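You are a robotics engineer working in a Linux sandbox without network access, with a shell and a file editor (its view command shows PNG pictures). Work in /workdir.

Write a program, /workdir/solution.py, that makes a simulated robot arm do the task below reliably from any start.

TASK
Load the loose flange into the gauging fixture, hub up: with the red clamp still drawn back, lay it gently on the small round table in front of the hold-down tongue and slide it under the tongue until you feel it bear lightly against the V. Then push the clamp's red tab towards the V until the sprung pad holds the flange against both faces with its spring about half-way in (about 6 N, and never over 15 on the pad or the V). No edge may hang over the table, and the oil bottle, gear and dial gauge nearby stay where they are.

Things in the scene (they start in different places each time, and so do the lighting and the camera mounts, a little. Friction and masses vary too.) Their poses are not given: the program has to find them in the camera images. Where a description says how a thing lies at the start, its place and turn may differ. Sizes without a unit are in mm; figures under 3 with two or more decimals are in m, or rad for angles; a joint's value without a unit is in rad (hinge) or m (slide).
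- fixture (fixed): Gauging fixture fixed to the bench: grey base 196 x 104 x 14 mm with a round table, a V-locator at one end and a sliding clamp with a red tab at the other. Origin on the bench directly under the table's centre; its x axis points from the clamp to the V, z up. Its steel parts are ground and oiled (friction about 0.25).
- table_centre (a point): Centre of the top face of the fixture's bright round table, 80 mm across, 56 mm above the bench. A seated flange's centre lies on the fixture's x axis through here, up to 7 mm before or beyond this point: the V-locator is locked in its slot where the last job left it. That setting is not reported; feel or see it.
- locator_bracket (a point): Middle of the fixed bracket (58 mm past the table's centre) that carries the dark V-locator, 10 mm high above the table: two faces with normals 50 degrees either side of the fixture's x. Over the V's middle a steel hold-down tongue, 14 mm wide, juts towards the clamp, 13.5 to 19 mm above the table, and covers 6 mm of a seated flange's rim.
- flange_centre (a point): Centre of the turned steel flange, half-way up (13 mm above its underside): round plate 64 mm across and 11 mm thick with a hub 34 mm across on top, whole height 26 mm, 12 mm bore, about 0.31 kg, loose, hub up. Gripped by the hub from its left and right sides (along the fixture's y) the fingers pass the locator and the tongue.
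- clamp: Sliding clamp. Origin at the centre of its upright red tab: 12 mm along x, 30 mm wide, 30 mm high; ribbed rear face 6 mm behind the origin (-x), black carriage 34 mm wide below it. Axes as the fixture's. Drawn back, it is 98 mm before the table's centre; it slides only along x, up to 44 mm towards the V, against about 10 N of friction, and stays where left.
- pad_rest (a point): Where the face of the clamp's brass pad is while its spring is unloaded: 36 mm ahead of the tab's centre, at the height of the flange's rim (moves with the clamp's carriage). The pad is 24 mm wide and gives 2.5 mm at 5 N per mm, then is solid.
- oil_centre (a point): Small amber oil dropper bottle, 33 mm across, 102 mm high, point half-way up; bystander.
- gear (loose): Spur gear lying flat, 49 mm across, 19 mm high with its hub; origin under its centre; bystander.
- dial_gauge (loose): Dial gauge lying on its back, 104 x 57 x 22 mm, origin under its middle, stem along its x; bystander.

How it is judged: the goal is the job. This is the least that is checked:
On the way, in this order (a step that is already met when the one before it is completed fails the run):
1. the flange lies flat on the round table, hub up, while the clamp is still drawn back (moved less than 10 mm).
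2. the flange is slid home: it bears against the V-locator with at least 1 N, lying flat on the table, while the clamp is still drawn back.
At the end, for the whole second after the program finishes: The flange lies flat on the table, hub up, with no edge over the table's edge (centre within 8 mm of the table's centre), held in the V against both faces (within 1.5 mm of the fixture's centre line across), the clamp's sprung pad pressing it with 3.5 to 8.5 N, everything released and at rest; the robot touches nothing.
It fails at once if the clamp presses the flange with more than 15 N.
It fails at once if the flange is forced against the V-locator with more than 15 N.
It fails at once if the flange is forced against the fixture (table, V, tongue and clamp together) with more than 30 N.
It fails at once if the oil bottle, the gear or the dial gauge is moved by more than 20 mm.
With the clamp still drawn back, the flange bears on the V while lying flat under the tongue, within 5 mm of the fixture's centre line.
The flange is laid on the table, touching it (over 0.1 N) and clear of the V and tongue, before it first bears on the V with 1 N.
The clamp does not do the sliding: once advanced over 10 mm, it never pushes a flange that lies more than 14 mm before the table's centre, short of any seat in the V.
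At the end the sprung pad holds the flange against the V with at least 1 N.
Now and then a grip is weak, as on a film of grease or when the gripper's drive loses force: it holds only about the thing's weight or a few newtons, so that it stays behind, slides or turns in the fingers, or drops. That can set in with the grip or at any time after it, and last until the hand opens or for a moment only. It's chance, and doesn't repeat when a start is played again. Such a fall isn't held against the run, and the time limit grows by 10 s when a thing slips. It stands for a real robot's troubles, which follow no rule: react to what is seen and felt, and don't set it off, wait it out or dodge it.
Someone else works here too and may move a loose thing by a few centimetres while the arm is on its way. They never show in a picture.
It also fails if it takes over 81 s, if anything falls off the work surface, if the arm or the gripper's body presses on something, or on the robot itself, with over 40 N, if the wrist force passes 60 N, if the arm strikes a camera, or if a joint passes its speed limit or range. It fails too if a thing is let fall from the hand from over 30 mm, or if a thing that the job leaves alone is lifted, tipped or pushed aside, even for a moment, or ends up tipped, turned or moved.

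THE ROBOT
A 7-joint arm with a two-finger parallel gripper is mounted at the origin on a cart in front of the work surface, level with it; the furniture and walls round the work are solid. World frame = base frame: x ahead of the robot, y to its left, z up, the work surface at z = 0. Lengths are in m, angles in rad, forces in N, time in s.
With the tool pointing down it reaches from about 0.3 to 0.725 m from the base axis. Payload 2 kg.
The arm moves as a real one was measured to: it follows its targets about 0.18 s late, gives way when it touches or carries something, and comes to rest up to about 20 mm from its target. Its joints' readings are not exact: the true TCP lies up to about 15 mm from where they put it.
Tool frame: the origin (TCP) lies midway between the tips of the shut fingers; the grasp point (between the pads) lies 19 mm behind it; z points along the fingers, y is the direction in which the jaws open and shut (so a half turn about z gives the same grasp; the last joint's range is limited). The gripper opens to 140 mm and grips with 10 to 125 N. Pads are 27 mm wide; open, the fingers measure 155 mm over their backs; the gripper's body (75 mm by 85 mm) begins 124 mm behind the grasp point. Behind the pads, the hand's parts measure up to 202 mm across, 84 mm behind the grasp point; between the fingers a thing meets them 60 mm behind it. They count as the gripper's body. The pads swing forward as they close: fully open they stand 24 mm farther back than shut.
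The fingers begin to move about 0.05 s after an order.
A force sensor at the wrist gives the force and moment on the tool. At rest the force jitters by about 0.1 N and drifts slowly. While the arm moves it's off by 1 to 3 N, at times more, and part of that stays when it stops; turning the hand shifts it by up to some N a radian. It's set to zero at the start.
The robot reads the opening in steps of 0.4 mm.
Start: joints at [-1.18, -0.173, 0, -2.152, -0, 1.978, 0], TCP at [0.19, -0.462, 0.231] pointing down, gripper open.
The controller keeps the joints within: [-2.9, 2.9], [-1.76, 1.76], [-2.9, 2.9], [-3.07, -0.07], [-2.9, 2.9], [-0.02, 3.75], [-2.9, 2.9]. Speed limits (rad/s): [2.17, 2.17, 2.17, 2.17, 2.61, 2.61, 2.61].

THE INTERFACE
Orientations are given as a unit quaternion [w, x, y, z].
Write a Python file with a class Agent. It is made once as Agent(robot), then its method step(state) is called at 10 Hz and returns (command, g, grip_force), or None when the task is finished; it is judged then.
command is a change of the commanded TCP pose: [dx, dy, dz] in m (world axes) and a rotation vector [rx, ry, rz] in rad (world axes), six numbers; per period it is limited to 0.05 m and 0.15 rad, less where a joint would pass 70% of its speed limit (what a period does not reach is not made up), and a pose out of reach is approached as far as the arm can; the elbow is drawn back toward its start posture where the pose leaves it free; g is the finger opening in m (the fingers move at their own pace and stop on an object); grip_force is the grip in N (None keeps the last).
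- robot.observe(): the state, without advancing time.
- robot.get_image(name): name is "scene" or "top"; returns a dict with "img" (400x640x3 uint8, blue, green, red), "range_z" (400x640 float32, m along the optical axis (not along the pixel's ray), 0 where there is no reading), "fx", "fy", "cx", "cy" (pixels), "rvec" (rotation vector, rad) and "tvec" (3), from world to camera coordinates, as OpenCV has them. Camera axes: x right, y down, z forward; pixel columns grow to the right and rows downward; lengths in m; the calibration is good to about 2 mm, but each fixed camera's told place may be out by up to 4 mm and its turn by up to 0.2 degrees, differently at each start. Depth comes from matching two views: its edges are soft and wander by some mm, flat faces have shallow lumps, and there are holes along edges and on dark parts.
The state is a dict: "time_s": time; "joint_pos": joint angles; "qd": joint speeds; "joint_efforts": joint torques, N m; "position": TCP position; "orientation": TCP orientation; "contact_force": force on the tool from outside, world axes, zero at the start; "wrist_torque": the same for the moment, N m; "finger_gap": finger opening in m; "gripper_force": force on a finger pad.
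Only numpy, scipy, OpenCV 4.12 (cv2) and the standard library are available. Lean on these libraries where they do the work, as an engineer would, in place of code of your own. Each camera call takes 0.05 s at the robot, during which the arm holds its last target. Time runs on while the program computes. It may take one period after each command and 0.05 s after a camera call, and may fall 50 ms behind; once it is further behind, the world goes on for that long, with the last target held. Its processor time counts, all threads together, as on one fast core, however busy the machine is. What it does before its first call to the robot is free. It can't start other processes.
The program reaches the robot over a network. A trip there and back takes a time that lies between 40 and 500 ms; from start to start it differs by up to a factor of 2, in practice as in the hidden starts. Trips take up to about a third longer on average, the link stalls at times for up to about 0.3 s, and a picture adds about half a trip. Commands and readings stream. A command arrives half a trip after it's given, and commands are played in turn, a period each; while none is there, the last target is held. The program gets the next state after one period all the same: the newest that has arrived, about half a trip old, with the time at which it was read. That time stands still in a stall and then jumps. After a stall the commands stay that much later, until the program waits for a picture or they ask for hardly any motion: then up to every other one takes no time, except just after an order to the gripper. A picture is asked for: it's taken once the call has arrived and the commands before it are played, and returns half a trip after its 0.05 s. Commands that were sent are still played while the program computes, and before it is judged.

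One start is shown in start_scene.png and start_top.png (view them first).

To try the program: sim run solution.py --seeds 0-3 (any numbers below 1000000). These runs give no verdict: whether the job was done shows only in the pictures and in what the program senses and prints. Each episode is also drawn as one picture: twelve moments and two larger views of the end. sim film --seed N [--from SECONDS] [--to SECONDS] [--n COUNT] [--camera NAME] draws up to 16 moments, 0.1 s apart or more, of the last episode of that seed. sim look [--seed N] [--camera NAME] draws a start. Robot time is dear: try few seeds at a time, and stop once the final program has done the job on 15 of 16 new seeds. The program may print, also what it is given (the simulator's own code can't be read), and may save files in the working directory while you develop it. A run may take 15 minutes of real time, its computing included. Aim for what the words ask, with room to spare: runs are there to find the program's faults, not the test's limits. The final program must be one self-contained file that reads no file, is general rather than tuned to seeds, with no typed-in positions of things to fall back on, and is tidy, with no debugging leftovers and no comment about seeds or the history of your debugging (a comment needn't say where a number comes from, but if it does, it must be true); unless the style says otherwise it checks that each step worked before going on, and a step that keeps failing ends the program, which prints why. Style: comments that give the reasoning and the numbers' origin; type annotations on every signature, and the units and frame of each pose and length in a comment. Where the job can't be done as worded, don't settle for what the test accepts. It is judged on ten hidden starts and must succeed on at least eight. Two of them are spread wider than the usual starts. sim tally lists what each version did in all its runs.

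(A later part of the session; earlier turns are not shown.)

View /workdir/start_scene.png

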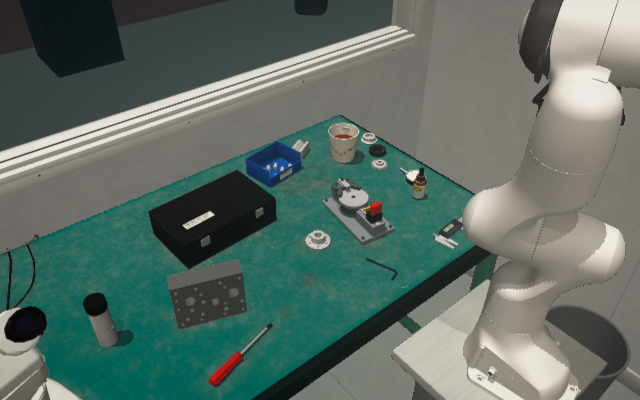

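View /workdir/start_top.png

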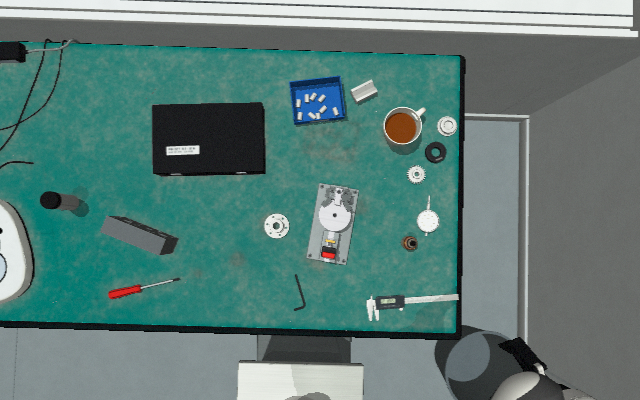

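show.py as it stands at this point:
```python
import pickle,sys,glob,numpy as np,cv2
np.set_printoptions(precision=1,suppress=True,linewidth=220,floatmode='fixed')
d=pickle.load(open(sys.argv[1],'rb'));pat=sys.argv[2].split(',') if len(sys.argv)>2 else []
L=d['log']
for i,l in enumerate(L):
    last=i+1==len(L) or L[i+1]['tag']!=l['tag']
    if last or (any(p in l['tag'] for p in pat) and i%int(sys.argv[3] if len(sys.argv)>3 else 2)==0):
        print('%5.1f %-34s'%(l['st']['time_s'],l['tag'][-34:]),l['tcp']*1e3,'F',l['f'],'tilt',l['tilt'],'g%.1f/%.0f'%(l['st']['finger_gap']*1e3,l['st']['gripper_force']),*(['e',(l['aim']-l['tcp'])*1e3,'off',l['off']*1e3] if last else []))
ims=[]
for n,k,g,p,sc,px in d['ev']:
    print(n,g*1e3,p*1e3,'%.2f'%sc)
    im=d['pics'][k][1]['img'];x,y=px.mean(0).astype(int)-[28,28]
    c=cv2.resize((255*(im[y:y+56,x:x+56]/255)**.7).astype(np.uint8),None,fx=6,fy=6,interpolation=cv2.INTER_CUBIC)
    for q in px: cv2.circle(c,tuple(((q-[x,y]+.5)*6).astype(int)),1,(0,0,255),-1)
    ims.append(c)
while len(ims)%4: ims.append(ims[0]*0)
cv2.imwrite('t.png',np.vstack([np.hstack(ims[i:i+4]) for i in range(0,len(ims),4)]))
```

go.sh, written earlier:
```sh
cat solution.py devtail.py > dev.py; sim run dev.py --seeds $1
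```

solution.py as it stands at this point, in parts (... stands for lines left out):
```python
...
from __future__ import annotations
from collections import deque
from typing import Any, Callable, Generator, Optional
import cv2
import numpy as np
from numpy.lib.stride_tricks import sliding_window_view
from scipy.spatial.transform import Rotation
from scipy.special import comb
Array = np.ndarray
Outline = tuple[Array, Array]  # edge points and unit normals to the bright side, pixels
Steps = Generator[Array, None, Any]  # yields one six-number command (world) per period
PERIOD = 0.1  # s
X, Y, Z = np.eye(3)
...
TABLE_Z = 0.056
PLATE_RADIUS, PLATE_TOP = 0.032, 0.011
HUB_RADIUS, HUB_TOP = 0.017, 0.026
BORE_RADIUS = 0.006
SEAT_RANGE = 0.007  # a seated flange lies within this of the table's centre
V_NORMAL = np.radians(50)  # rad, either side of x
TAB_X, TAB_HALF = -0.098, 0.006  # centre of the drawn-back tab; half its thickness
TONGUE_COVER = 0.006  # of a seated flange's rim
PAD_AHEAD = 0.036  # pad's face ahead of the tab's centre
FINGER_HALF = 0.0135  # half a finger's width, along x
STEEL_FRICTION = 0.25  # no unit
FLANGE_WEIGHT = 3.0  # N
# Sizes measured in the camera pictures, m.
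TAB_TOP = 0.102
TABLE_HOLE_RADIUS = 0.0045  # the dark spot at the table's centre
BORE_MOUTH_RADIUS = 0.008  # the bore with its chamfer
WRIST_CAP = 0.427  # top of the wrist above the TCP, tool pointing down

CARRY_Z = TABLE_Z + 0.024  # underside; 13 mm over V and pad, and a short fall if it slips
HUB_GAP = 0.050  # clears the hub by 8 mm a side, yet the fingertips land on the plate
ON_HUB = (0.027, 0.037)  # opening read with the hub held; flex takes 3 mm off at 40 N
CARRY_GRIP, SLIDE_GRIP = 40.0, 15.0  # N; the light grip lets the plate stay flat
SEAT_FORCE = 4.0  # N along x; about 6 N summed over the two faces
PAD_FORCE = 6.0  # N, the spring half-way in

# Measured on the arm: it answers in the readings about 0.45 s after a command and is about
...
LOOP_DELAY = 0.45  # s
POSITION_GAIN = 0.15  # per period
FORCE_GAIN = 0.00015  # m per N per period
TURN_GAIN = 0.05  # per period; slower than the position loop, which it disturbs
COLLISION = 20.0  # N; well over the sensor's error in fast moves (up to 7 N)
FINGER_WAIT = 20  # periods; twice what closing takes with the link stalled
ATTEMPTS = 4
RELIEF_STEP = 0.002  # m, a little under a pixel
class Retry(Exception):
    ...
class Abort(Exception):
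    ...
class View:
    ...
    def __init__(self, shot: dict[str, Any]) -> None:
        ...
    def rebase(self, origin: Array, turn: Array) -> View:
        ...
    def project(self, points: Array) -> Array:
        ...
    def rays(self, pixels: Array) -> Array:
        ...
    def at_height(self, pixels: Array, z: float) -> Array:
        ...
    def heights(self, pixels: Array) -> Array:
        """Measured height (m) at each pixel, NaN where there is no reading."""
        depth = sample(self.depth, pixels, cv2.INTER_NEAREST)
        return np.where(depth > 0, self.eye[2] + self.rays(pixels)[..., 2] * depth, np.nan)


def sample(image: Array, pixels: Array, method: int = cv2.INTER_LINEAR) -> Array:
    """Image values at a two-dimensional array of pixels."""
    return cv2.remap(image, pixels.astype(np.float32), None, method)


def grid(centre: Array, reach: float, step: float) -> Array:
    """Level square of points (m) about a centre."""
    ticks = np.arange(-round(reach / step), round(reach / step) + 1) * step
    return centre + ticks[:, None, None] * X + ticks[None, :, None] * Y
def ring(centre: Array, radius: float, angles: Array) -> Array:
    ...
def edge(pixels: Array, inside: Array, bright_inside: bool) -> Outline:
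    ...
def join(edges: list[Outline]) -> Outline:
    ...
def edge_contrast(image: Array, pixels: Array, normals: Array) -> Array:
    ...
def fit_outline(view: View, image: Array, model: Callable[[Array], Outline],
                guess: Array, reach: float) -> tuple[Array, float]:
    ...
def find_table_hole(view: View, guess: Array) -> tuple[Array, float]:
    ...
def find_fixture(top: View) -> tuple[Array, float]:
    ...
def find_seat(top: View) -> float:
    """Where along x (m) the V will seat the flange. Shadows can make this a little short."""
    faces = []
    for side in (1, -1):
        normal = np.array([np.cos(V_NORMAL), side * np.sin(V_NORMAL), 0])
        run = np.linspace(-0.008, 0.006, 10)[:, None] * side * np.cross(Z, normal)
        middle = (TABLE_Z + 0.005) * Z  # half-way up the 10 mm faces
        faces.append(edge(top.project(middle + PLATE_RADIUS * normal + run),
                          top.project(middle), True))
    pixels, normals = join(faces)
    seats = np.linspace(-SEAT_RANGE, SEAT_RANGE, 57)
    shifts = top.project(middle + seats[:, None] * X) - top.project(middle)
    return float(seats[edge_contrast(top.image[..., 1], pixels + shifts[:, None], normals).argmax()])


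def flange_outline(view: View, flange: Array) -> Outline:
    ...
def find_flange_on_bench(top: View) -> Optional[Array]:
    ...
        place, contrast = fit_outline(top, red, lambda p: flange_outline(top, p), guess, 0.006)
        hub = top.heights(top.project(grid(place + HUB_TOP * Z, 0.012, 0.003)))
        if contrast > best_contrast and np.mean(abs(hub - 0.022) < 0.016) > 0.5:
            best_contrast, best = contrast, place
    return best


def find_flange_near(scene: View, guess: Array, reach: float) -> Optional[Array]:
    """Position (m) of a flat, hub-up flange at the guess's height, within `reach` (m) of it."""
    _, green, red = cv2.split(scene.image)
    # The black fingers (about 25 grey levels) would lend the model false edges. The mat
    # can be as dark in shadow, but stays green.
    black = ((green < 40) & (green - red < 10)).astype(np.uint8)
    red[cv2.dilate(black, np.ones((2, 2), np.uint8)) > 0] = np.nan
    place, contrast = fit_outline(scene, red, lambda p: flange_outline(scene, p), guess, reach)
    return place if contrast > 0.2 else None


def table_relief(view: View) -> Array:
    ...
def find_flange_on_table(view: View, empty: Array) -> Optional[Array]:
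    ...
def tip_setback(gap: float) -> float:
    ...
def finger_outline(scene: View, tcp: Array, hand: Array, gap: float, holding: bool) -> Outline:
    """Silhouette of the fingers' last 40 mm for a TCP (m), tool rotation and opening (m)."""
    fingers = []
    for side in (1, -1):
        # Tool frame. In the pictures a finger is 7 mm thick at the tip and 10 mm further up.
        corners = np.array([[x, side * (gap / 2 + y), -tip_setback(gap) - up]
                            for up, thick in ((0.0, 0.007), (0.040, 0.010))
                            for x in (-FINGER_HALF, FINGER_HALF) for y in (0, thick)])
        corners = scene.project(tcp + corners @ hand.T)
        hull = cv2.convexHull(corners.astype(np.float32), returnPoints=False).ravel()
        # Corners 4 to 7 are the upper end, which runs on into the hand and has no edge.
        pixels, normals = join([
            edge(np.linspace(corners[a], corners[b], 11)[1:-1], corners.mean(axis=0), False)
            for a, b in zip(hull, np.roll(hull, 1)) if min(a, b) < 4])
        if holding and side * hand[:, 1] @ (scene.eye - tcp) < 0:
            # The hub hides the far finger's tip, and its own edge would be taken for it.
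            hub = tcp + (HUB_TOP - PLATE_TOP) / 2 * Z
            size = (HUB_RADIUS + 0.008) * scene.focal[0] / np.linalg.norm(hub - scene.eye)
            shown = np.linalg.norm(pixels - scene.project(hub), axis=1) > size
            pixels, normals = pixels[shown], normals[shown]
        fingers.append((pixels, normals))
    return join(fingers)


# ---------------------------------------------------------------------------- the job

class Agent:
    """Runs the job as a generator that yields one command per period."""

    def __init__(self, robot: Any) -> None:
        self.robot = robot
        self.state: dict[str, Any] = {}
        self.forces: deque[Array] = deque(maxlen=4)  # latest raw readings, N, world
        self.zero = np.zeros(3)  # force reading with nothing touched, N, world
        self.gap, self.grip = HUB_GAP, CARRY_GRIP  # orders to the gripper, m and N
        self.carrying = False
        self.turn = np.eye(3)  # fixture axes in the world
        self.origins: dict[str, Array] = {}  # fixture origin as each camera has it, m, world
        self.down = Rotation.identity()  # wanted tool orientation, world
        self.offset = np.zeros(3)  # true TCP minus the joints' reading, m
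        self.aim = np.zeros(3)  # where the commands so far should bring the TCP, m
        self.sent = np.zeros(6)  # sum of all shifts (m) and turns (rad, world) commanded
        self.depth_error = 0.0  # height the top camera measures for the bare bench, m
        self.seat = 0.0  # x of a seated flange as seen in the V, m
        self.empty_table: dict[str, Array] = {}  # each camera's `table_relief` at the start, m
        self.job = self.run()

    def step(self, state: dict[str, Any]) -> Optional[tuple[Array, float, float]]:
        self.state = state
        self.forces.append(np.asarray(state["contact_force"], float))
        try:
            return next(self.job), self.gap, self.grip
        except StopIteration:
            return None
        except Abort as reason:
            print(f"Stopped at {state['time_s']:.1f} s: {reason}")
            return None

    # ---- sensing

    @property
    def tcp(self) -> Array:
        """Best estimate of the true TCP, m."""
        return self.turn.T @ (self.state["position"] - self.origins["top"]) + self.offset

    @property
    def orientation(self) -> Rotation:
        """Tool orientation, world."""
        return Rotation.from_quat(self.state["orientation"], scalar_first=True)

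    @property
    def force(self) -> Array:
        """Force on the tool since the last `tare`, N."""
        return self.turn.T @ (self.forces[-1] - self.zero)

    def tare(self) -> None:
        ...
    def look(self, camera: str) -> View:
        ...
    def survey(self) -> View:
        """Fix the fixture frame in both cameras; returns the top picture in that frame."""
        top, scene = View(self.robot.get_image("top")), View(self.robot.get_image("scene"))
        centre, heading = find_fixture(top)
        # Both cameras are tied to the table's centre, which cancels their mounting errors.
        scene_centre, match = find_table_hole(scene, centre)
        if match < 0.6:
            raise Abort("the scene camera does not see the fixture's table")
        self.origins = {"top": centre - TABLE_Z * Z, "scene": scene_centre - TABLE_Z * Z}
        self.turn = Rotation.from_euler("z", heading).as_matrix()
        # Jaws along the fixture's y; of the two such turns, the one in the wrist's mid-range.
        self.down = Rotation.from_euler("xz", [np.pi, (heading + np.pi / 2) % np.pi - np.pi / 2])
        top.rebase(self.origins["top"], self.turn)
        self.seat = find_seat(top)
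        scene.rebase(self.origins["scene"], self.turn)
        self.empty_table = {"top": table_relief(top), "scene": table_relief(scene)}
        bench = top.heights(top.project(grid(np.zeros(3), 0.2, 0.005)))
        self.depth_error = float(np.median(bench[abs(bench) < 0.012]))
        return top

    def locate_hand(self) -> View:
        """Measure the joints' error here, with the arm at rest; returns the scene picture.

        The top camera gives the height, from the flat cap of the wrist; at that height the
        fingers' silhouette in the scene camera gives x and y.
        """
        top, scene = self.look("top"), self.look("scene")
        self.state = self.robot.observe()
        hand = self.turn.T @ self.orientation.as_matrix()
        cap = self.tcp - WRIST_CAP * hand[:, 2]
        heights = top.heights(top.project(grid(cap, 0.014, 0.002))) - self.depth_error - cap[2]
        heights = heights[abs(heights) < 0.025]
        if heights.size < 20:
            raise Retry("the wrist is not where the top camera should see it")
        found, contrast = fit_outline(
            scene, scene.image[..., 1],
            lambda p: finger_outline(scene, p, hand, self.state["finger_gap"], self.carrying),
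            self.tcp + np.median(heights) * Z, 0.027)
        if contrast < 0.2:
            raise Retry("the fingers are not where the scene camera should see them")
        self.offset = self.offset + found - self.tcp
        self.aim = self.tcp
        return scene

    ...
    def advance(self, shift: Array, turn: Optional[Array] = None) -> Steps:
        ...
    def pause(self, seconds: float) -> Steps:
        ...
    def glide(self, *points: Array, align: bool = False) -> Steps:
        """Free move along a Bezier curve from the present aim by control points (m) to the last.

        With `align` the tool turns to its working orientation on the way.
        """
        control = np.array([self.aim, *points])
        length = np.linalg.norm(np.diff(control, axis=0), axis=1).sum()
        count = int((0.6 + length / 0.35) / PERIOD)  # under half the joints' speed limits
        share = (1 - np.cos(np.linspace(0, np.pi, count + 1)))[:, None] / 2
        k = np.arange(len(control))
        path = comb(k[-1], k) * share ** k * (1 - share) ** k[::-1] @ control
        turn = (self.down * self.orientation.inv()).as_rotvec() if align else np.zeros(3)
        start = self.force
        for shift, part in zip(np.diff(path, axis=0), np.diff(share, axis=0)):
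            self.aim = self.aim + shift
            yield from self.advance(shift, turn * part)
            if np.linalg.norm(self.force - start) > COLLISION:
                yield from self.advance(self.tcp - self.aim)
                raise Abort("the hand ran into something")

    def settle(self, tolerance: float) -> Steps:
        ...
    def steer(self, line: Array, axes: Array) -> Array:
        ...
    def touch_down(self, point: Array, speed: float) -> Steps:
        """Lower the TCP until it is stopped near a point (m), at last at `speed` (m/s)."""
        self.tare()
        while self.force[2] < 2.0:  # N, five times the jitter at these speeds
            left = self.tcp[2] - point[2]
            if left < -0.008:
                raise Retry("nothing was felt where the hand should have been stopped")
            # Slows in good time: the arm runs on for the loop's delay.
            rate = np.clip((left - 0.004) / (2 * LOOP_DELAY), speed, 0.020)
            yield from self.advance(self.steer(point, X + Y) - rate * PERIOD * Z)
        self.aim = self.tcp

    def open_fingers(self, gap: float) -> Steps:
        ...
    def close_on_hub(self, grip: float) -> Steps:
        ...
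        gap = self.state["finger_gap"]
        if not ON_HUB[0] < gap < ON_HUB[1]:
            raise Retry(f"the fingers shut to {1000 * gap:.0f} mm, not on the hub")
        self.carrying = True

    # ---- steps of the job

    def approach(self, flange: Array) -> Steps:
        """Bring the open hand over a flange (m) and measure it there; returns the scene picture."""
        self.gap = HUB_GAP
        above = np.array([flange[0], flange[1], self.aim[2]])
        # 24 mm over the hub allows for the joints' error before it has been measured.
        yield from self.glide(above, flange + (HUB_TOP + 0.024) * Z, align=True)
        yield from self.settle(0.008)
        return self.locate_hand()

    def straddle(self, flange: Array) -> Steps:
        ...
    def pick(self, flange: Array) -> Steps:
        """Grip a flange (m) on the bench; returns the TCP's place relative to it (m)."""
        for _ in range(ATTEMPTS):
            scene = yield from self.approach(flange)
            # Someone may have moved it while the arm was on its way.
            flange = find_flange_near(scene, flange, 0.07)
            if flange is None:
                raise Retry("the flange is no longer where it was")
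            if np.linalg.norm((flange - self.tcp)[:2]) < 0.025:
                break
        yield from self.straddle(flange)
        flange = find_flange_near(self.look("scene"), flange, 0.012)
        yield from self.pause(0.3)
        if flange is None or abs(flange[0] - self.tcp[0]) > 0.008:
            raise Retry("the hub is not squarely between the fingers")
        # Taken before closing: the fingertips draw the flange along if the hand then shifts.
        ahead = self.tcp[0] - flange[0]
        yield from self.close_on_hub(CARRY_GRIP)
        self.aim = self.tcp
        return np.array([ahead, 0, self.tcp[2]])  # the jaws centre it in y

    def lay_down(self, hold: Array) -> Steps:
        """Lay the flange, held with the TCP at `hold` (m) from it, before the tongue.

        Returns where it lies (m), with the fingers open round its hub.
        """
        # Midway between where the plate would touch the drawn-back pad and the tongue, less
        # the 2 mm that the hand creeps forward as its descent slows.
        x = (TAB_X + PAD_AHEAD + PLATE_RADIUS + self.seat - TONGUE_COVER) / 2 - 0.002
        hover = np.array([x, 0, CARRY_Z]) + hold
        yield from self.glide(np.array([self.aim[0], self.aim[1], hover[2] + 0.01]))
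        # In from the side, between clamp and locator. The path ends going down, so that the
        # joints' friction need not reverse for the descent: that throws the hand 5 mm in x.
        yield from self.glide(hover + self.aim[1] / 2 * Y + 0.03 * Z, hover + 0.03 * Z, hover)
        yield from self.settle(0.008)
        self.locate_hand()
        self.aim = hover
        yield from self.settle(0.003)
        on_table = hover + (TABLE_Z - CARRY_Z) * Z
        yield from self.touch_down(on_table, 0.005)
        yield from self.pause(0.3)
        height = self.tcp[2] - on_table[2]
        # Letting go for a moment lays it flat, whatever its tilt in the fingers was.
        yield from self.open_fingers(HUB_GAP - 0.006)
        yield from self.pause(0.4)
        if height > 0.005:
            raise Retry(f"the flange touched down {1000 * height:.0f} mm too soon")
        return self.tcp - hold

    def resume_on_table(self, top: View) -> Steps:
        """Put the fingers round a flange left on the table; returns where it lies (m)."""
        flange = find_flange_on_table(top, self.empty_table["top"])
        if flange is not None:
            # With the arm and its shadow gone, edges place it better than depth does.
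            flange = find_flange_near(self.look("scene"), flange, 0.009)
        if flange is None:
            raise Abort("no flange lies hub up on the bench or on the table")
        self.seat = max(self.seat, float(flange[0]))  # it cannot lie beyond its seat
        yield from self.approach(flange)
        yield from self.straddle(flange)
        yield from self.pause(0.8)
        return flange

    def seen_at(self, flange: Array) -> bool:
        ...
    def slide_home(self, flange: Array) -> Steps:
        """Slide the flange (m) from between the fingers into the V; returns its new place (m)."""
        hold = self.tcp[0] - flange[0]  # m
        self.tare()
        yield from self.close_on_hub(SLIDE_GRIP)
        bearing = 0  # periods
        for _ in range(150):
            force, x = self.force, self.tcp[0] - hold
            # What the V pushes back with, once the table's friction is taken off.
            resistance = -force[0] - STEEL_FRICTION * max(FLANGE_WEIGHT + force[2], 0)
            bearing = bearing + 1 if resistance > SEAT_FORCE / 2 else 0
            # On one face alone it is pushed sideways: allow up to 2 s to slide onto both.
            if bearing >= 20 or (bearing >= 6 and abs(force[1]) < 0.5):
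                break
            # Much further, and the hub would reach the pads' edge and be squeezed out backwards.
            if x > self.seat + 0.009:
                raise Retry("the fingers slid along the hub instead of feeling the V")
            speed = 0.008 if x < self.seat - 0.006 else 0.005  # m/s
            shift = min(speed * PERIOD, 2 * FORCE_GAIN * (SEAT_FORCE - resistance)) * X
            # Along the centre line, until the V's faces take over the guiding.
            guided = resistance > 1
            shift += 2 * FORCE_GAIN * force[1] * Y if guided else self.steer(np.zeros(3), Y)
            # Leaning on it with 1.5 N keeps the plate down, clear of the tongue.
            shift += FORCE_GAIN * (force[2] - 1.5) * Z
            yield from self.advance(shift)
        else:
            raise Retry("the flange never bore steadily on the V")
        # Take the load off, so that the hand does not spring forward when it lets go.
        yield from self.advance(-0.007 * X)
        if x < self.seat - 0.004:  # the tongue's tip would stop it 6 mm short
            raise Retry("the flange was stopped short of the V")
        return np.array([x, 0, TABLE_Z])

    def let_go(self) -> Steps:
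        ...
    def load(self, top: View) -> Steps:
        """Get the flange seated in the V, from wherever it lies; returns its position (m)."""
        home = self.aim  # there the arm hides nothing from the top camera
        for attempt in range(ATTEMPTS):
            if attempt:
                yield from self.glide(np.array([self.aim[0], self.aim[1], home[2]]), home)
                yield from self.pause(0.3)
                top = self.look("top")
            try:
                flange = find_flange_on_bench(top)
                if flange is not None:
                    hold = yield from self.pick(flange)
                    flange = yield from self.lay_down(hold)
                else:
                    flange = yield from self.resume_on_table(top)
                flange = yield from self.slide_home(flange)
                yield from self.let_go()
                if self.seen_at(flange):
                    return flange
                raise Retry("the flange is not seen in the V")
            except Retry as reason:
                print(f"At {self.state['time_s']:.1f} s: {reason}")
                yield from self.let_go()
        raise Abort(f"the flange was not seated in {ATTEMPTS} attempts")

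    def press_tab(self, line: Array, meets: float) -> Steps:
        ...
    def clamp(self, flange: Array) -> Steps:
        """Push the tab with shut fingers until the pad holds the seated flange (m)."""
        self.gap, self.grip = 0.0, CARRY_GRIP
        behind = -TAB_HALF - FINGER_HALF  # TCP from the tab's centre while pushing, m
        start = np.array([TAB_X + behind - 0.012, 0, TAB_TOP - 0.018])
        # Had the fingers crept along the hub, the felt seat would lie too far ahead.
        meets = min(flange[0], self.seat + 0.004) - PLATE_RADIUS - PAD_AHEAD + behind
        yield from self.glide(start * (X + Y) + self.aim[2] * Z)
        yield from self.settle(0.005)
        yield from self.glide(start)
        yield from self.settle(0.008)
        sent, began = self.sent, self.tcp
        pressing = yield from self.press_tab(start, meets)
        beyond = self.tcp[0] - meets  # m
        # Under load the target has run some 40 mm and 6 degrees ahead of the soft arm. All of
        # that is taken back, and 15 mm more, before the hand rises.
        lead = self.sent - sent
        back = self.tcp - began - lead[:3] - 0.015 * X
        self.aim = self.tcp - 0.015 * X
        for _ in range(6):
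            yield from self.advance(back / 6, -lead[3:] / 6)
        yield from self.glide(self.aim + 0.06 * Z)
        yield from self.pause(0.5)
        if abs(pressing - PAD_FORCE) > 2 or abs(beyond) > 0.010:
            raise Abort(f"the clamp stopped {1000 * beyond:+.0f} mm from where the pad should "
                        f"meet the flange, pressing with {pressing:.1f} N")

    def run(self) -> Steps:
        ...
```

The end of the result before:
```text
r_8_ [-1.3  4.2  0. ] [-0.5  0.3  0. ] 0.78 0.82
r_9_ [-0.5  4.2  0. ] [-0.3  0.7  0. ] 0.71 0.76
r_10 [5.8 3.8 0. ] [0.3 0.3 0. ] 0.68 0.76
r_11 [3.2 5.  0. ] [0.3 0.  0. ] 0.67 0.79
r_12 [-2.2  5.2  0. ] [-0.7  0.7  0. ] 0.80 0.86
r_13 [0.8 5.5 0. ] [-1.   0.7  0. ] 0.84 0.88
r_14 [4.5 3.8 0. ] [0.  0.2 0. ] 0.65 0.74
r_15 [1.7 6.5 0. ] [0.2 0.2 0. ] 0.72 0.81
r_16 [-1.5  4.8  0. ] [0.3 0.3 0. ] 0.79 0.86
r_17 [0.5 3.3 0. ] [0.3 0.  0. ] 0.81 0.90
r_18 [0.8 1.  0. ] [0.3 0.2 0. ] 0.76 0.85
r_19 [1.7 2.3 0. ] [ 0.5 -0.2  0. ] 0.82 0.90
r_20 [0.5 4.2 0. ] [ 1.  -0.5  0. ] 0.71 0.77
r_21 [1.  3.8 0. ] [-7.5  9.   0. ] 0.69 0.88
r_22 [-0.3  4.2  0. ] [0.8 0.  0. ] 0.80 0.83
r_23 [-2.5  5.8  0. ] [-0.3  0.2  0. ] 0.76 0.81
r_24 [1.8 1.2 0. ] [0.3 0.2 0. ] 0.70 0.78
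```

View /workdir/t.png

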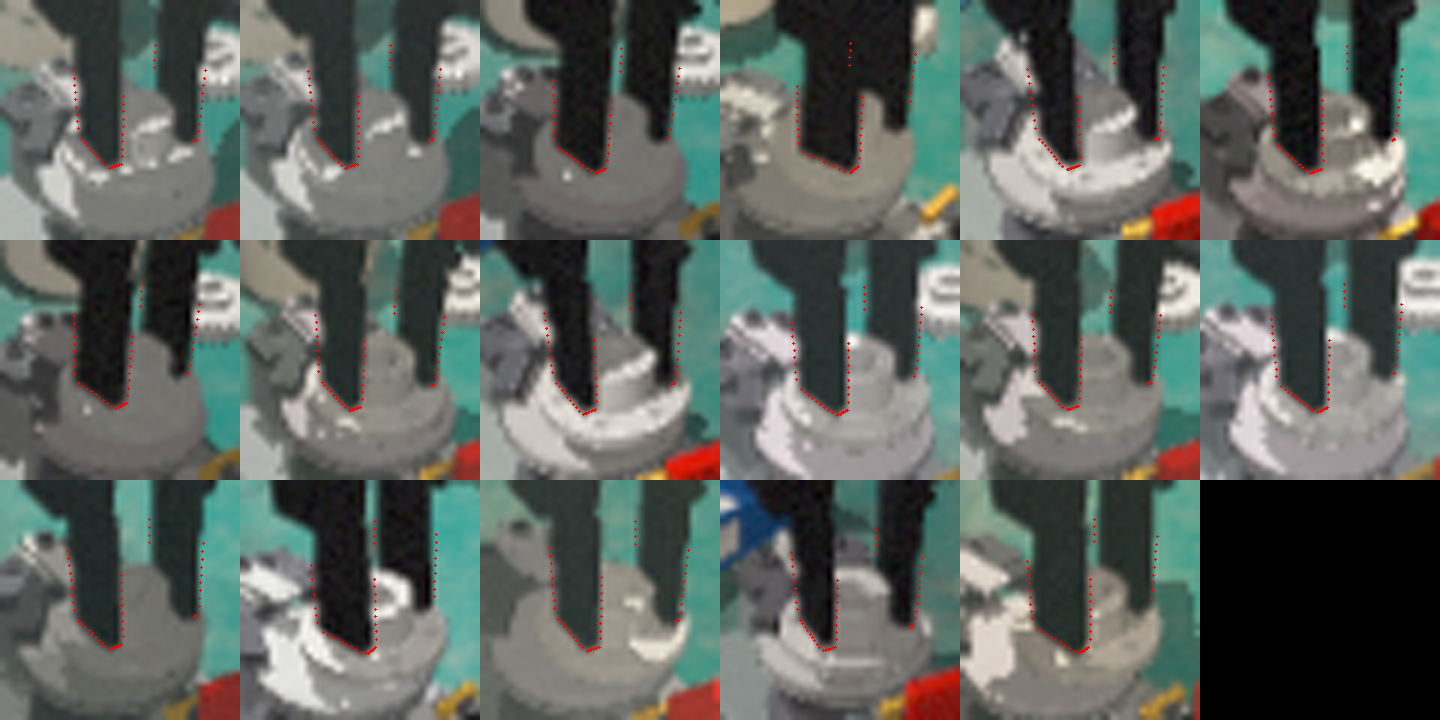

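```bash
cd /workdir; sed -i 's/(green < 40)/(green < 50)/; s/(about 25 grey levels)/(15 to 40 grey levels)/' solution.py; sh go.sh 9,12,13,14 | grep -v drawn; python3 sum.py 25 26 27 28 | grep -v straddle;  python3 off5.py 25 26 27 28 | grep -E "scene" | sed 's/\[gain/\n/g' | grep -E "scene (2[4-9]|[3-9][0-9])"
```

```text
seed 9: ran (44.7 s, 0.38 s of it while the program computed)
  peaks (forces smoothed over 0.04 s; joint_speed as a share of its limit): {'wrist_N': 16.05, 'joint_speed': 0.37}; upsets: ['flange was moved 22 mm at 2.6 s']
  printed:
    laid -15.9 -0.5 seat felt 6.4 seen 0.3
    Flange seated and clamped after 42.5 s.
    data/r_27_2302.pkl seat 0.3
seed 12: ran (43.48 s, 0.27 s of it while the program computed)
  peaks (forces smoothed over 0.04 s; joint_speed as a share of its limit): {'wrist_N': 15.58, 'joint_speed': 0.4}
  printed:
    laid -18.3 -0.2 seat felt 0.5 seen -3.8
    Flange seated and clamped after 41.3 s.
    data/r_26_2305.pkl seat -3.8
seed 13: ran (46.88 s, 0.49 s of it while the program computed)
  peaks (forces smoothed over 0.04 s; joint_speed as a share of its limit): {'wrist_N': 15.96, 'joint_speed': 0.4}; upsets: ['flange was moved 32 mm at 2.4 s']
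  printed:
    laid -19.5 -0.5 seat felt -1.8 seen -7.0
    Flange seated and clamped after 44.8 s.
    data/r_28_2306.pkl seat -7.0
seed 14: ran (40.42 s, 0.57 s of it while the program computed)
  peaks (forces smoothed over 0.04 s; joint_speed as a share of its limit): {'wrist_N': 1.46, 'joint_speed': 0.46}
  printed:
    At 5.5 s: the flange is no longer where it was
    At 15.7 s: the flange is no longer where it was
    At 26.4 s: the flange is no longer where it was
    At 37.1 s: the flange is no longer where it was
    Stopped at 38.4 s: the flange was not seated in 4 attempts
    data/r_25_2308.pkl seat 0.7
4 run
== 25 seat 0.7 T 38.4
 fits [('locate', 0.32), ('find_f', 0.15), ('locate', 0.3), ('find_f', 0.13), ('locate', 0.31), ('find_f', 0.15), ('locate', 0.35), ('find_f', 0.15)]
== 26 seat -3.8 T 41.3
 fits [('locate', 0.79), ('find_f', 0.65), ('find_f', 0.38), ('locate', 0.82)]
  lay_down/touch_down t 18.9 [-24.1  -0.2  69.0] xrange [-26.6 -22.3] Fend [-0.2 -0.1  1.7] max [0.7 0.4 3.2] off [-5.0 10.0 -2.4] tilt [0.4 0.2 0.1]
  slide_home t 25.4 [-2.4  0.8 69.8] xrange [-21.2  -2.4] Fend [-4.3 -0.0  2.3] max [4.5 0.3 2.3] off [-5.0 10.0 -2.4] tilt [0.1 0.2 0.1]
  tab at -117.3 plateau 9.9(sd 0.14) early 9.8 pad 5.6 knee->end 1.95 s_from_travel -0.9 z 83.7 F [-15.2  -0.3   0.6] end [-92.8  -1.2 141.0] [-0.1 -0.8 -0.0]
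== 27 seat 0.3 T 42.5
 fits [('locate', 0.93), ('find_f', 0.77), ('find_f', 0.51), ('locate', 0.88)]
  lay_down/touch_down t 19.7 [-21.9  -0.2  70.8] xrange [-25.8 -21.9] Fend [-0.2  0.2  1.9] max [0.6 0.3 2.5] off [-1.0  8.8 -0.6] tilt [-0.1  0.1 -0.1]
  slide_home t 26.3 [ 3.0  1.1 71.6] xrange [-18.9   3.0] Fend [-4.3  0.2  2.0] max [4.4 0.4 2.2] off [-1.0  8.8 -0.6] tilt [0.1 0.3 0.4]
  tab at -120.3 plateau 9.8(sd 0.24) early 9.4 pad 5.6 knee->end 1.72 s_from_travel 4.3 z 82.7 F [-15.1  -0.4  -0.3] end [-91.5  -3.9 139.8] [-0.3 -0.7 -0.3]
== 28 seat -7.0 T 44.8
 fits [('locate', 0.71), ('find_f', 0.53), ('locate', 0.76), ('find_f', 0.59), ('find_f', 0.29), ('locate', 0.82)]
  lay_down/touch_down t 21.4 [-22.7  -0.3  69.4] xrange [-24.5 -21.1] Fend [-0.1  0.2  0.3] max [0.7 0.5 2.8] off [-1.5  7.2 -2.9] tilt [0.4 0.2 0.5]
  slide_home t 28.3 [-2.7 -0.3 69.1] xrange [-20.3  -2.7] Fend [-4.3 -0.1  2.7] max [5.0 0.4 2.9] off [-1.5  7.2 -2.9] tilt [-0.0  0.1  0.0]
  tab at -116.6 plateau 9.6(sd 0.18) early 10.1 pad 5.8 knee->end 2.45 s_from_travel -5.3 z 83.2 F [-15.2  -0.1   0.2] end [-96.4  -2.3 140.5] [-0.3 -0.9 -0.2]
 -0.26]scene 26 None 
 -0.28]scene 37 None 
 -0.26]scene 39 None 
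 0.54]scene 27 [ 6. -4.] col [-3.2  1.3] 0.36
 0.49]scene 42 [-4. -4.] col [-1.2 -0.5] 0.57
 0.56]scene 42 [ 0. -2.] col [-1.  0.] 0.57
 0.59]scene 28 [2. 4.] col [4.  0.2] 0.6
 0.53]scene 43 [2. 6.] col [3.8 0.2] 0.57
 0.66]scene 43 [2. 4.] col [3.5 0.2] 0.57
 0.53]scene 30 [-4.  2.] col [-5.2  0.8] 0.22
 0.50]scene 45 [-6.  2.] col [-8.2  1.8] 0.3
 0.55]scene 45 [-8.  2.] col [-8.2  1.8] 0.31
```

```bash
cd /workdir; python3 show.py data/r_25_* | tail -9; python3 - <<'E'
import pickle,glob,cv2,numpy as np
d=pickle.load(open(glob.glob('data/r_25_*')[0],'rb'));P=[p[1]['img'] for p in d['pics']]
cv2.imwrite('t1.png',np.vstack([np.hstack(P[:2]),np.hstack(P[2:4])]))
E
```

View /workdir/t1.png

View /workdir/t.png

```text
 38.4                                    [-22.2 369.3  94.7] F [ 0.8 -0.1 -0.6] tilt [-0.5 -0.9 -0.2] g49.9/0 e [-3.9 -3.7 37.3] off [-2.2  5.0 -4.2]
locate_hand [-26.0 355.5  39.0] [-18.0 354.5  39.0] 0.32
find_flange_near [-22.7 360.0   0.0] [-19.0 345.5   0.0] 0.15
locate_hand [-24.6 366.5  52.5] [-27.9 367.0  52.5] 0.30
find_flange_near [-22.7 360.0   0.0] [ -7.2 339.0   0.0] 0.13
locate_hand [-18.9 363.7  47.4] [-21.4 366.9  47.4] 0.31
find_flange_near [-22.7 360.0   0.0] [ -9.5 338.7   0.0] 0.15
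locate_hand [-21.8 363.6  50.7] [-26.3 365.8  50.7] 0.35
find_flange_near [-22.7 360.0   0.0] [-19.0 345.5   0.0] 0.15
```

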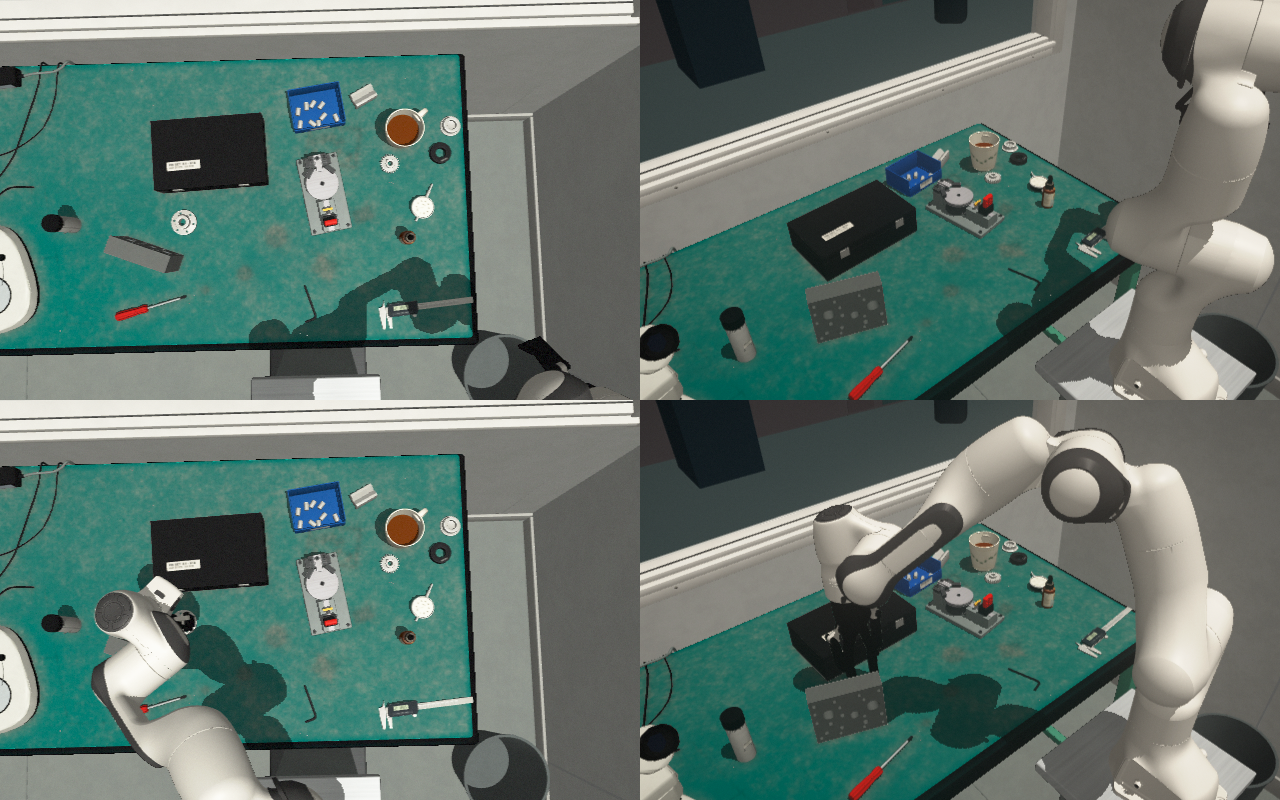

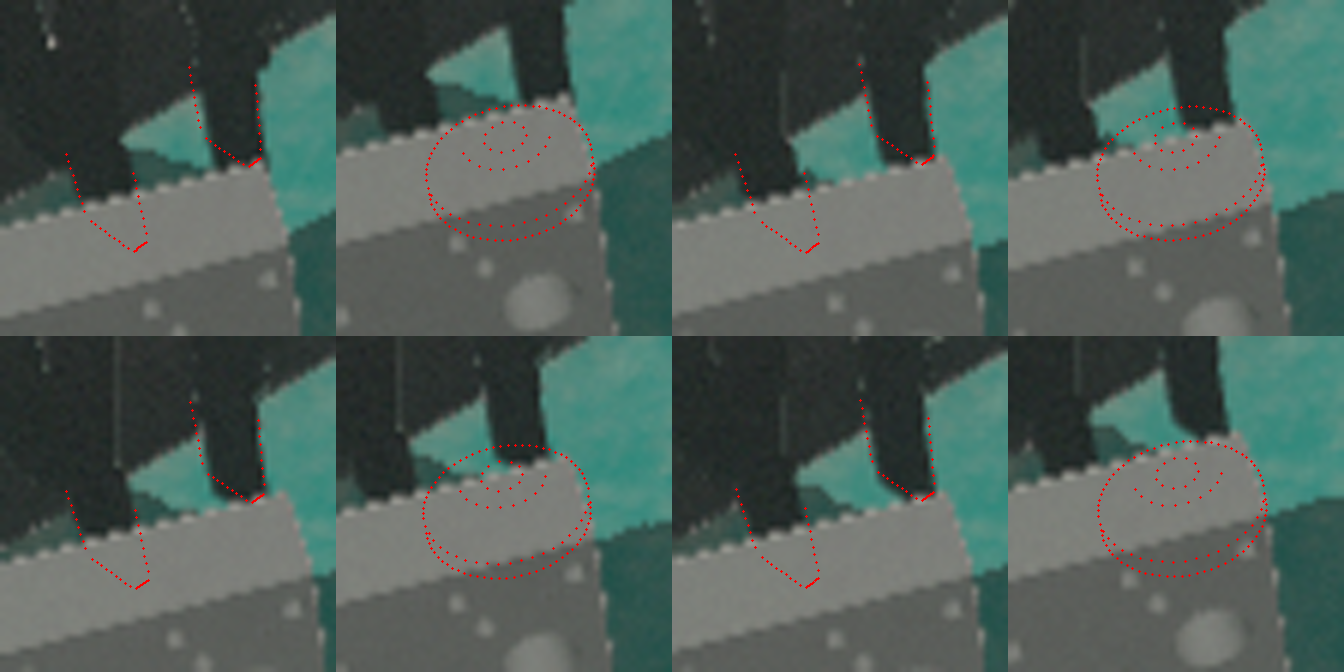

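```bash
cd /workdir; python3 - <<'E'
s=open('solution.py').read()
def rep(a,b):
    global s
    assert a in s,a
    s=s.replace(a,b)
# seat bias, drag bookkeeping
rep('''V will seat the flange. Shadows can make this a little short."""''','''V will seat the flange; good to about 2 mm."""''')
rep('''    seats = np.linspace(-SEAT_RANGE, SEAT_RANGE, 57)
    shifts = top.project(middle + seats[:, None] * X) - top.project(middle)
    return float(seats[edge_contrast(top.image[..., 1], pixels + shifts[:, None], normals).argmax()])
''','''    seats = np.linspace(-SEAT_RANGE, SEAT_RANGE, 57)
    # With blur and shadow the dark faces were measured to look 2.5 mm nearer than they are.
    shifts = top.project(middle + (seats[:, None] - 0.0025) * X) - top.project(middle)
    contrast = edge_contrast(top.image[..., 1], pixels + shifts[:, None], normals)
    return float(seats[contrast.argmax()])
''')
rep("x > self.seat + 0.009:","x > self.seat + 0.007:")
rep("if x < self.seat - 0.004:","if x < self.seat - 0.005:")
rep("min(flange[0], self.seat + 0.004)","min(flange[0], self.seat + 0.002)")
rep('''        height = self.tcp[2] - on_table[2]
''','''        flange = self.tcp - hold
        height = flange[2] - TABLE_Z
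''')
rep("        return self.tcp - hold\n","        return flange\n")
rep('''        hold = self.tcp[0] - flange[0]  # m
        self.tare()
        yield from self.close_on_hub(SLIDE_GRIP)
''','''        self.tare()
        yield from self.close_on_hub(SLIDE_GRIP)
        hold = self.tcp[0] - flange[0]  # m
''')
# visibility and clearance
rep('''        return np.where(depth > 0, self.eye[2] + self.rays(pixels)[..., 2] * depth, np.nan)
''','''        return np.where(depth > 0, self.eye[2] + self.rays(pixels)[..., 2] * depth, np.nan)

    def cloud(self) -> Array:
        """Measured points (m), from every other row and column."""
        rows, columns = 2 * np.array(np.nonzero(self.depth[::2, ::2]))
        return self.eye + self.rays(np.c_[columns, rows]) * self.depth[rows, columns, None]

    def hidden(self, pixels: Array, point: Array) -> Array:
        """Which of a list of pixels show something well in front of a point (m)."""
        depth = sample(self.depth, pixels[None], cv2.INTER_NEAREST)[0]
        return (depth > 0) & (depth < self.axes[2] @ (point - self.eye) - 0.05)
''')
rep('''def find_flange_near(scene: View, guess: Array, reach: float) -> Optional[Array]:
    """Position (m) of a flat, hub-up flange at the guess's height, within `reach` (m) of it."""
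''','''def find_flange_near(scene: View, guess: Array, reach: float,
                     least: float = 0.35) -> Optional[Array]:
    """Position (m) of a flat, hub-up flange at the guess's height, within `reach` (m) of it.

    In full view it has a contrast over 0.45, and clutter under 0.2; `least` lies between.
    """
''')
rep("contrast > 0.2 else None","contrast > least else None")
rep("        if contrast < 0.2:\n","        if contrast < 0.4:  # over 0.55 when they are in view\n")
rep('''# ---------------------------------------------------------------------------- the job
''','''def clearance(obstacles: Array, tcp: Array, twist: float) -> float:
    """Level distance (m) from points (m) to the half-open hand at a TCP (m), capped at 10 mm.

    `twist` (rad) is the turn of the jaws from the fixture's y.
    """
    along, across, up = abs(Rotation.from_euler("z", -twist).apply(obstacles - tcp)).T
    # Half the hand's width by height over the tips, from the pictures: pads, links, knuckles.
    half_width = np.interp(up, [0.050, 0.065, 0.125], [0.036, 0.058, 0.085])
    distance = np.maximum(along - 0.020, across - half_width)
    distance = np.sort(distance[obstacles[:, 2] > tcp[2] - 0.010])
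    return min(float(distance[2]), 0.010)  # the nearest two may be stray depth readings


# ---------------------------------------------------------------------------- the job
''')
rep('''        self.down = Rotation.identity()  # wanted tool orientation, world
''','''        self.upright = Rotation.identity()  # tool down, jaws along the fixture's y; world
        self.twist = 0.0  # wanted turn of the tool from that, about z, rad
        self.home = np.zeros(3)  # TCP at the start, where the arm hides nothing, m
        self.obstacles = np.zeros((0, 3))  # points that stand higher than the flange, m
        self.backdrop: Optional[View] = None  # the scene picture without the arm in the way
''')
rep('''        self.down = Rotation.from_euler("xz", [np.pi, (heading + np.pi / 2) % np.pi - np.pi / 2])
''','''        yaw = (heading + np.pi / 2) % np.pi - np.pi / 2
        self.upright = Rotation.from_euler("xz", [np.pi, yaw])
''')
rep('''        scene.rebase(self.origins["scene"], self.turn)
''','''        self.backdrop = scene.rebase(self.origins["scene"], self.turn)
        cloud = top.cloud()
        self.obstacles = cloud[(cloud[:, 2] > HUB_TOP + 0.015) & (abs(cloud[:, :2]) < 0.6).all(1)]
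''')
rep('''    @property
    def force(self)''','''    @property
    def down(self) -> Rotation:
        """Wanted tool orientation, world."""
        return Rotation.from_euler("z", self.twist) * self.upright

    @property
    def force(self)''')
rep('''        count = int((0.6 + length / 0.35) / PERIOD)  # under half the joints' speed limits
''','''        turn = (self.down * self.orientation.inv()).as_rotvec() if align else np.zeros(3)
        # These mean speeds, in m/s and rad/s, keep the joints near half their speed limits.
        count = int((0.6 + max(length / 0.35, np.linalg.norm(turn) / 0.9)) / PERIOD)
''')
rep('''        turn = (self.down * self.orientation.inv()).as_rotvec() if align else np.zeros(3)
        start =''','''        start =''')
a=s.index('    def approach');b=s.index('    def lay_down')
s=s[:a]+'''    def freest_twist(self, flange: Array) -> float:
        """The least turn (rad) that lets the hand reach a flange (m) clear of its neighbours."""
        near = self.obstacles[np.argsort(np.linalg.norm(self.obstacles - flange, axis=1))[:2000]]
        twists = sorted(np.radians(np.arange(-75, 76, 15)), key=abs)
        return max(twists, key=lambda twist: clearance(near, flange + PLATE_TOP * Z, twist))

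    def viewing_spot(self, flange: Array) -> Array:
        """The free TCP position (m) nearest a flange (m) where the fingers can be made out."""
        above = flange + HOVER * Z
        hand = self.turn.T @ self.down.as_matrix()
        spots = grid(above, 0.12, 0.03).reshape(-1, 3)
        for spot in spots[np.argsort(np.linalg.norm(spots - above, axis=1))]:
            # A margin for the joints' error, which is not yet known.
            pixels = np.vstack([finger_outline(self.backdrop, spot + up * Z, hand, HUB_GAP, False)[0]
                                for up in (-0.012, 0.012)])
            dark = sample(self.backdrop.image[..., 1], pixels[None])[0] < 45  # grey levels
            if (np.mean(dark | self.backdrop.hidden(pixels, spot)) < 0.1
                    and clearance(self.obstacles, spot - 0.015 * Z, self.twist) >= 0.010):
                return spot
        return above

    def approach(self, spot: Array) -> Steps:
        """Come down to a spot (m) and measure the open hand there; returns the scene picture."""
        self.gap = HUB_GAP
        yield from self.glide(np.array([spot[0], spot[1], self.aim[2]]), spot, align=True)
        yield from self.settle(0.008)
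        return self.locate_hand()

    def look_from_above(self, flange: Array) -> Steps:
        """Step aside so that the top camera sees a flange (m); returns where it now is (m)."""
        away = (self.home - flange) * (X + Y)
        aside = flange + 0.3 * away / np.linalg.norm(away) + self.home[2] * Z
        yield from self.glide(np.array([self.aim[0], self.aim[1], aside[2]]), aside)
        yield from self.pause(0.2)
        seen = find_flange_on_bench(self.look("top"))
        if seen is None:
            raise Retry("the flange is no longer where it was")
        return seen

    def straddle(self, flange: Array) -> Steps:
        """Lower the open fingers round the hub of a flange (m), their tips just off its plate."""
        # Lifting off the plate throws the hand about 3 mm forward, so it comes down that short.
        short = flange - 0.003 * X
        over = short + (HUB_TOP + 0.008) * Z
        if np.linalg.norm((over - self.aim)[:2]) > 0.04:  # far enough to meet something
            high = self.home[2] * Z
            yield from self.glide(self.aim * (X + Y) + high, over * (X + Y) + high,
                                  short + HOVER * Z, align=True)
            yield from self.settle(0.006)
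        yield from self.glide(over, align=True)
        yield from self.settle(0.003)
        # Feeling for the plate gives the deepest grip that the 15 mm hub allows.
        on_plate = short + (PLATE_TOP - tip_setback(HUB_GAP)) * Z
        yield from self.touch_down(on_plate, 0.008)
        if self.tcp[2] > on_plate[2] + 0.006:
            raise Retry("the fingers came down on top of something")
        # The tips swing 1.3 mm forward as they close. It takes about 10 mm of command to unload
        # the arm, reverse its joints' friction and lift that much.
        yield from self.advance(0.010 * Z)

    def pick(self, flange: Array) -> Steps:
        """Grip a flange (m) on the bench; returns the TCP's place relative to it (m).

        That place is given for the hand turned back to its upright orientation.
        """
        self.twist = self.freest_twist(flange)
        scene = yield from self.approach(self.viewing_spot(flange))
        # Someone may have moved it while the arm was on its way.
        seen = find_flange_near(scene, flange, 0.07)
        in_view = seen is not None and np.mean(
            self.backdrop.hidden(flange_outline(scene, seen)[0], seen)) < 0.1
        flange = seen if in_view else (yield from self.look_from_above(flange))
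        self.twist = self.freest_twist(flange)
        yield from self.straddle(flange)
        if in_view:  # the fingers now cover half of it
            flange = find_flange_near(self.look("scene"), flange, 0.012, least=0.15)
        yield from self.pause(0.3 if in_view else 0.7)
        if flange is None:
            raise Retry("the flange is not between the fingers")
        # Taken before closing: the fingertips draw the flange along if the hand then shifts.
        ahead = (self.tcp - flange) @ ring(np.zeros(3), 1.0, np.array(self.twist))
        if abs(ahead) > 0.008:
            raise Retry("the hub is not squarely between the fingers")
        yield from self.close_on_hub(CARRY_GRIP)
        self.aim = self.tcp
        return np.array([ahead, 0, self.tcp[2]])  # the jaws centre it in y

'''+s[b:]
rep('''        yield from self.glide(hover + self.aim[1] / 2 * Y + 0.03 * Z, hover + 0.03 * Z, hover)
''','''        self.twist = 0.0
        high = hover + 0.03 * Z
        yield from self.glide(high + self.aim[1] / 2 * Y, high, hover, align=True)
''')
rep('''        yield from self.approach(flange)
''','''        self.twist = 0.0
        yield from self.approach(flange + HOVER * Z)
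''')
rep('''        home = self.aim  # there the arm hides nothing from the top camera
''','')
rep('''                yield from self.glide(np.array([self.aim[0], self.aim[1], home[2]]), home)
''','''                yield from self.glide(self.aim * (X + Y) + self.home[2] * Z, self.home)
''')
rep("        self.aim = self.tcp\n        flange = yield from self.load","        self.aim = self.home = self.tcp\n        flange = yield from self.load")
rep("HUB_GAP = 0.050","HOVER = HUB_TOP + 0.024  # TCP over a flange; allows for the joints' error before it is known\nHUB_GAP = 0.050")
open('solution.py','w').write(s)
E
cat > off7.py <<'E'
import pickle,glob,time,numpy as np
from solution import *
np.set_printoptions(precision=0,suppress=True)
for f in sorted(glob.glob('data/r_*'),key=lambda f:int(f.split('_')[1]))[3:]:
    d=pickle.load(open(f,'rb'))
    class R:
        def get_image(s,n): return d['pics'][n=='scene'][1]
    a=Agent(R());t=time.time();top=a.survey();fl=find_flange_on_bench(top);a.twist=a.freest_twist(fl);sp=a.viewing_spot(fl);t=time.time()-t
    e=[e for e in d['ev'] if e[0]=='find_flange_near'][0];f2=e[3]
    print(f[5:9],'yaw %.0f'%np.degrees(np.arctan2(a.turn[1,0],a.turn[0,0])),(a.turn@fl+a.origins['top'])[:2]*1e3,'seat %.1f'%(a.seat*1e3),'twist %.0f %.0f'%(np.degrees(a.twist),np.degrees(a.freest_twist(f2))),'clr %.0f'%(1e3*clearance(a.obstacles,f2+.011*Z,0)),(sp-fl)*1e3,'hid %.2f'%np.mean(a.backdrop.hidden(flange_outline(a.backdrop,f2)[0],f2)),'%.2fs'%t, 'hole %.2f %.2f'%tuple(find_table_hole(v,TABLE_Z*Z)[1] for v in(top,a.backdrop)))
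W=a.obstacles@a.turn.T+a.origins['top']
for n,b in(('block',(.38,.5,.3,.5)),('case',(.62,.78,.12,.38))): m=(W[:,0]>b[0])&(W[:,0]<b[1])&(W[:,1]>b[2])&(W[:,1]<b[3]);print(n,np.percentile(W[m,2],90))
E
python3 off7.py
```

```text
r_10 yaw 2 [459. 240.] seat -3.3 twist -30 45 clr -14 [ 0.  0. 50.] hid 0.00 0.10s hole 0.97 0.96
r_11 yaw 12 [474. 164.] seat -2.5 twist 0 0 clr 10 [ 0.  0. 50.] hid 0.00 0.09s hole 0.99 0.95
r_12 yaw -11 [497. 196.] seat 0.7 twist 0 0 clr 10 [ 0.  0. 50.] hid 0.00 0.07s hole 0.99 0.97
r_13 yaw -7 [396. 267.] seat -4.8 twist 15 15 clr 5 [ 0.  0. 50.] hid 0.00 0.07s hole 0.99 0.96
r_14 yaw 2 [459. 240.] seat -3.3 twist -30 -45 clr -13 [ 0.  0. 50.] hid 0.00 0.07s hole 0.97 0.96
r_15 yaw -13 [392. 217.] seat 3.3 twist 0 0 clr 10 [ 0.  0. 50.] hid 0.00 0.07s hole 0.99 0.94
r_16 yaw -11 [497. 196.] seat 0.7 twist 0 0 clr 10 [ 0.  0. 50.] hid 0.00 0.07s hole 0.99 0.97
r_17 yaw -4 [499. 102.] seat 7.0 twist 0 0 clr 10 [ 0.  0. 50.] hid 0.00 0.07s hole 0.99 0.97
r_18 yaw -13 [392. 217.] seat 3.3 twist 0 0 clr 10 [ 0.  0. 50.] hid 0.00 0.07s hole 0.99 0.94
r_19 yaw -4 [499. 102.] seat 7.0 twist 0 0 clr 10 [ 0.  0. 50.] hid 0.00 0.07s hole 0.99 0.97
r_20 yaw -8 [510. 232.] seat -1.7 twist 0 0 clr 10 [ 0.  0. 50.] hid 0.00 0.07s hole 0.98 0.96
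r_21 yaw 8 [428. 187.] seat 2.8 twist 0 0 clr 10 [ 0.  0. 50.] hid 0.00 0.07s hole 0.99 0.97
r_22 yaw -10 [395. 245.] seat 1.5 twist 0 0 clr 10 [ 0.  0. 50.] hid 0.00 0.07s hole 0.99 0.96
r_23 yaw -14 [452. 208.] seat -3.5 twist 0 0 clr 10 [ 0.  0. 50.] hid 0.00 0.07s hole 0.97 0.90
r_24 yaw 8 [438. 149.] seat 6.8 twist 0 0 clr 10 [ 0.  0. 50.] hid 0.00 0.07s hole 0.99 0.98
r_25 yaw 10 [539. 326.] seat 3.3 twist 0 0 clr 10 [-30. -60.  50.] hid 0.73 0.11s hole 0.98 0.95
r_26 yaw -10 [552. 235.] seat -1.3 twist 0 0 clr 10 [-30.   0.  50.] hid 0.00 0.08s hole 0.99 0.95
r_27 yaw 8 [428. 187.] seat 2.8 twist 0 0 clr 10 [ 0.  0. 50.] hid 0.00 0.07s hole 0.99 0.97
r_28 yaw -7 [538. 246.] seat -4.8 twist 0 0 clr 10 [ 0.  0. 50.] hid 0.00 0.07s hole 0.98 0.94
block 0.1290638324902366
case 0.08358453508032603
```

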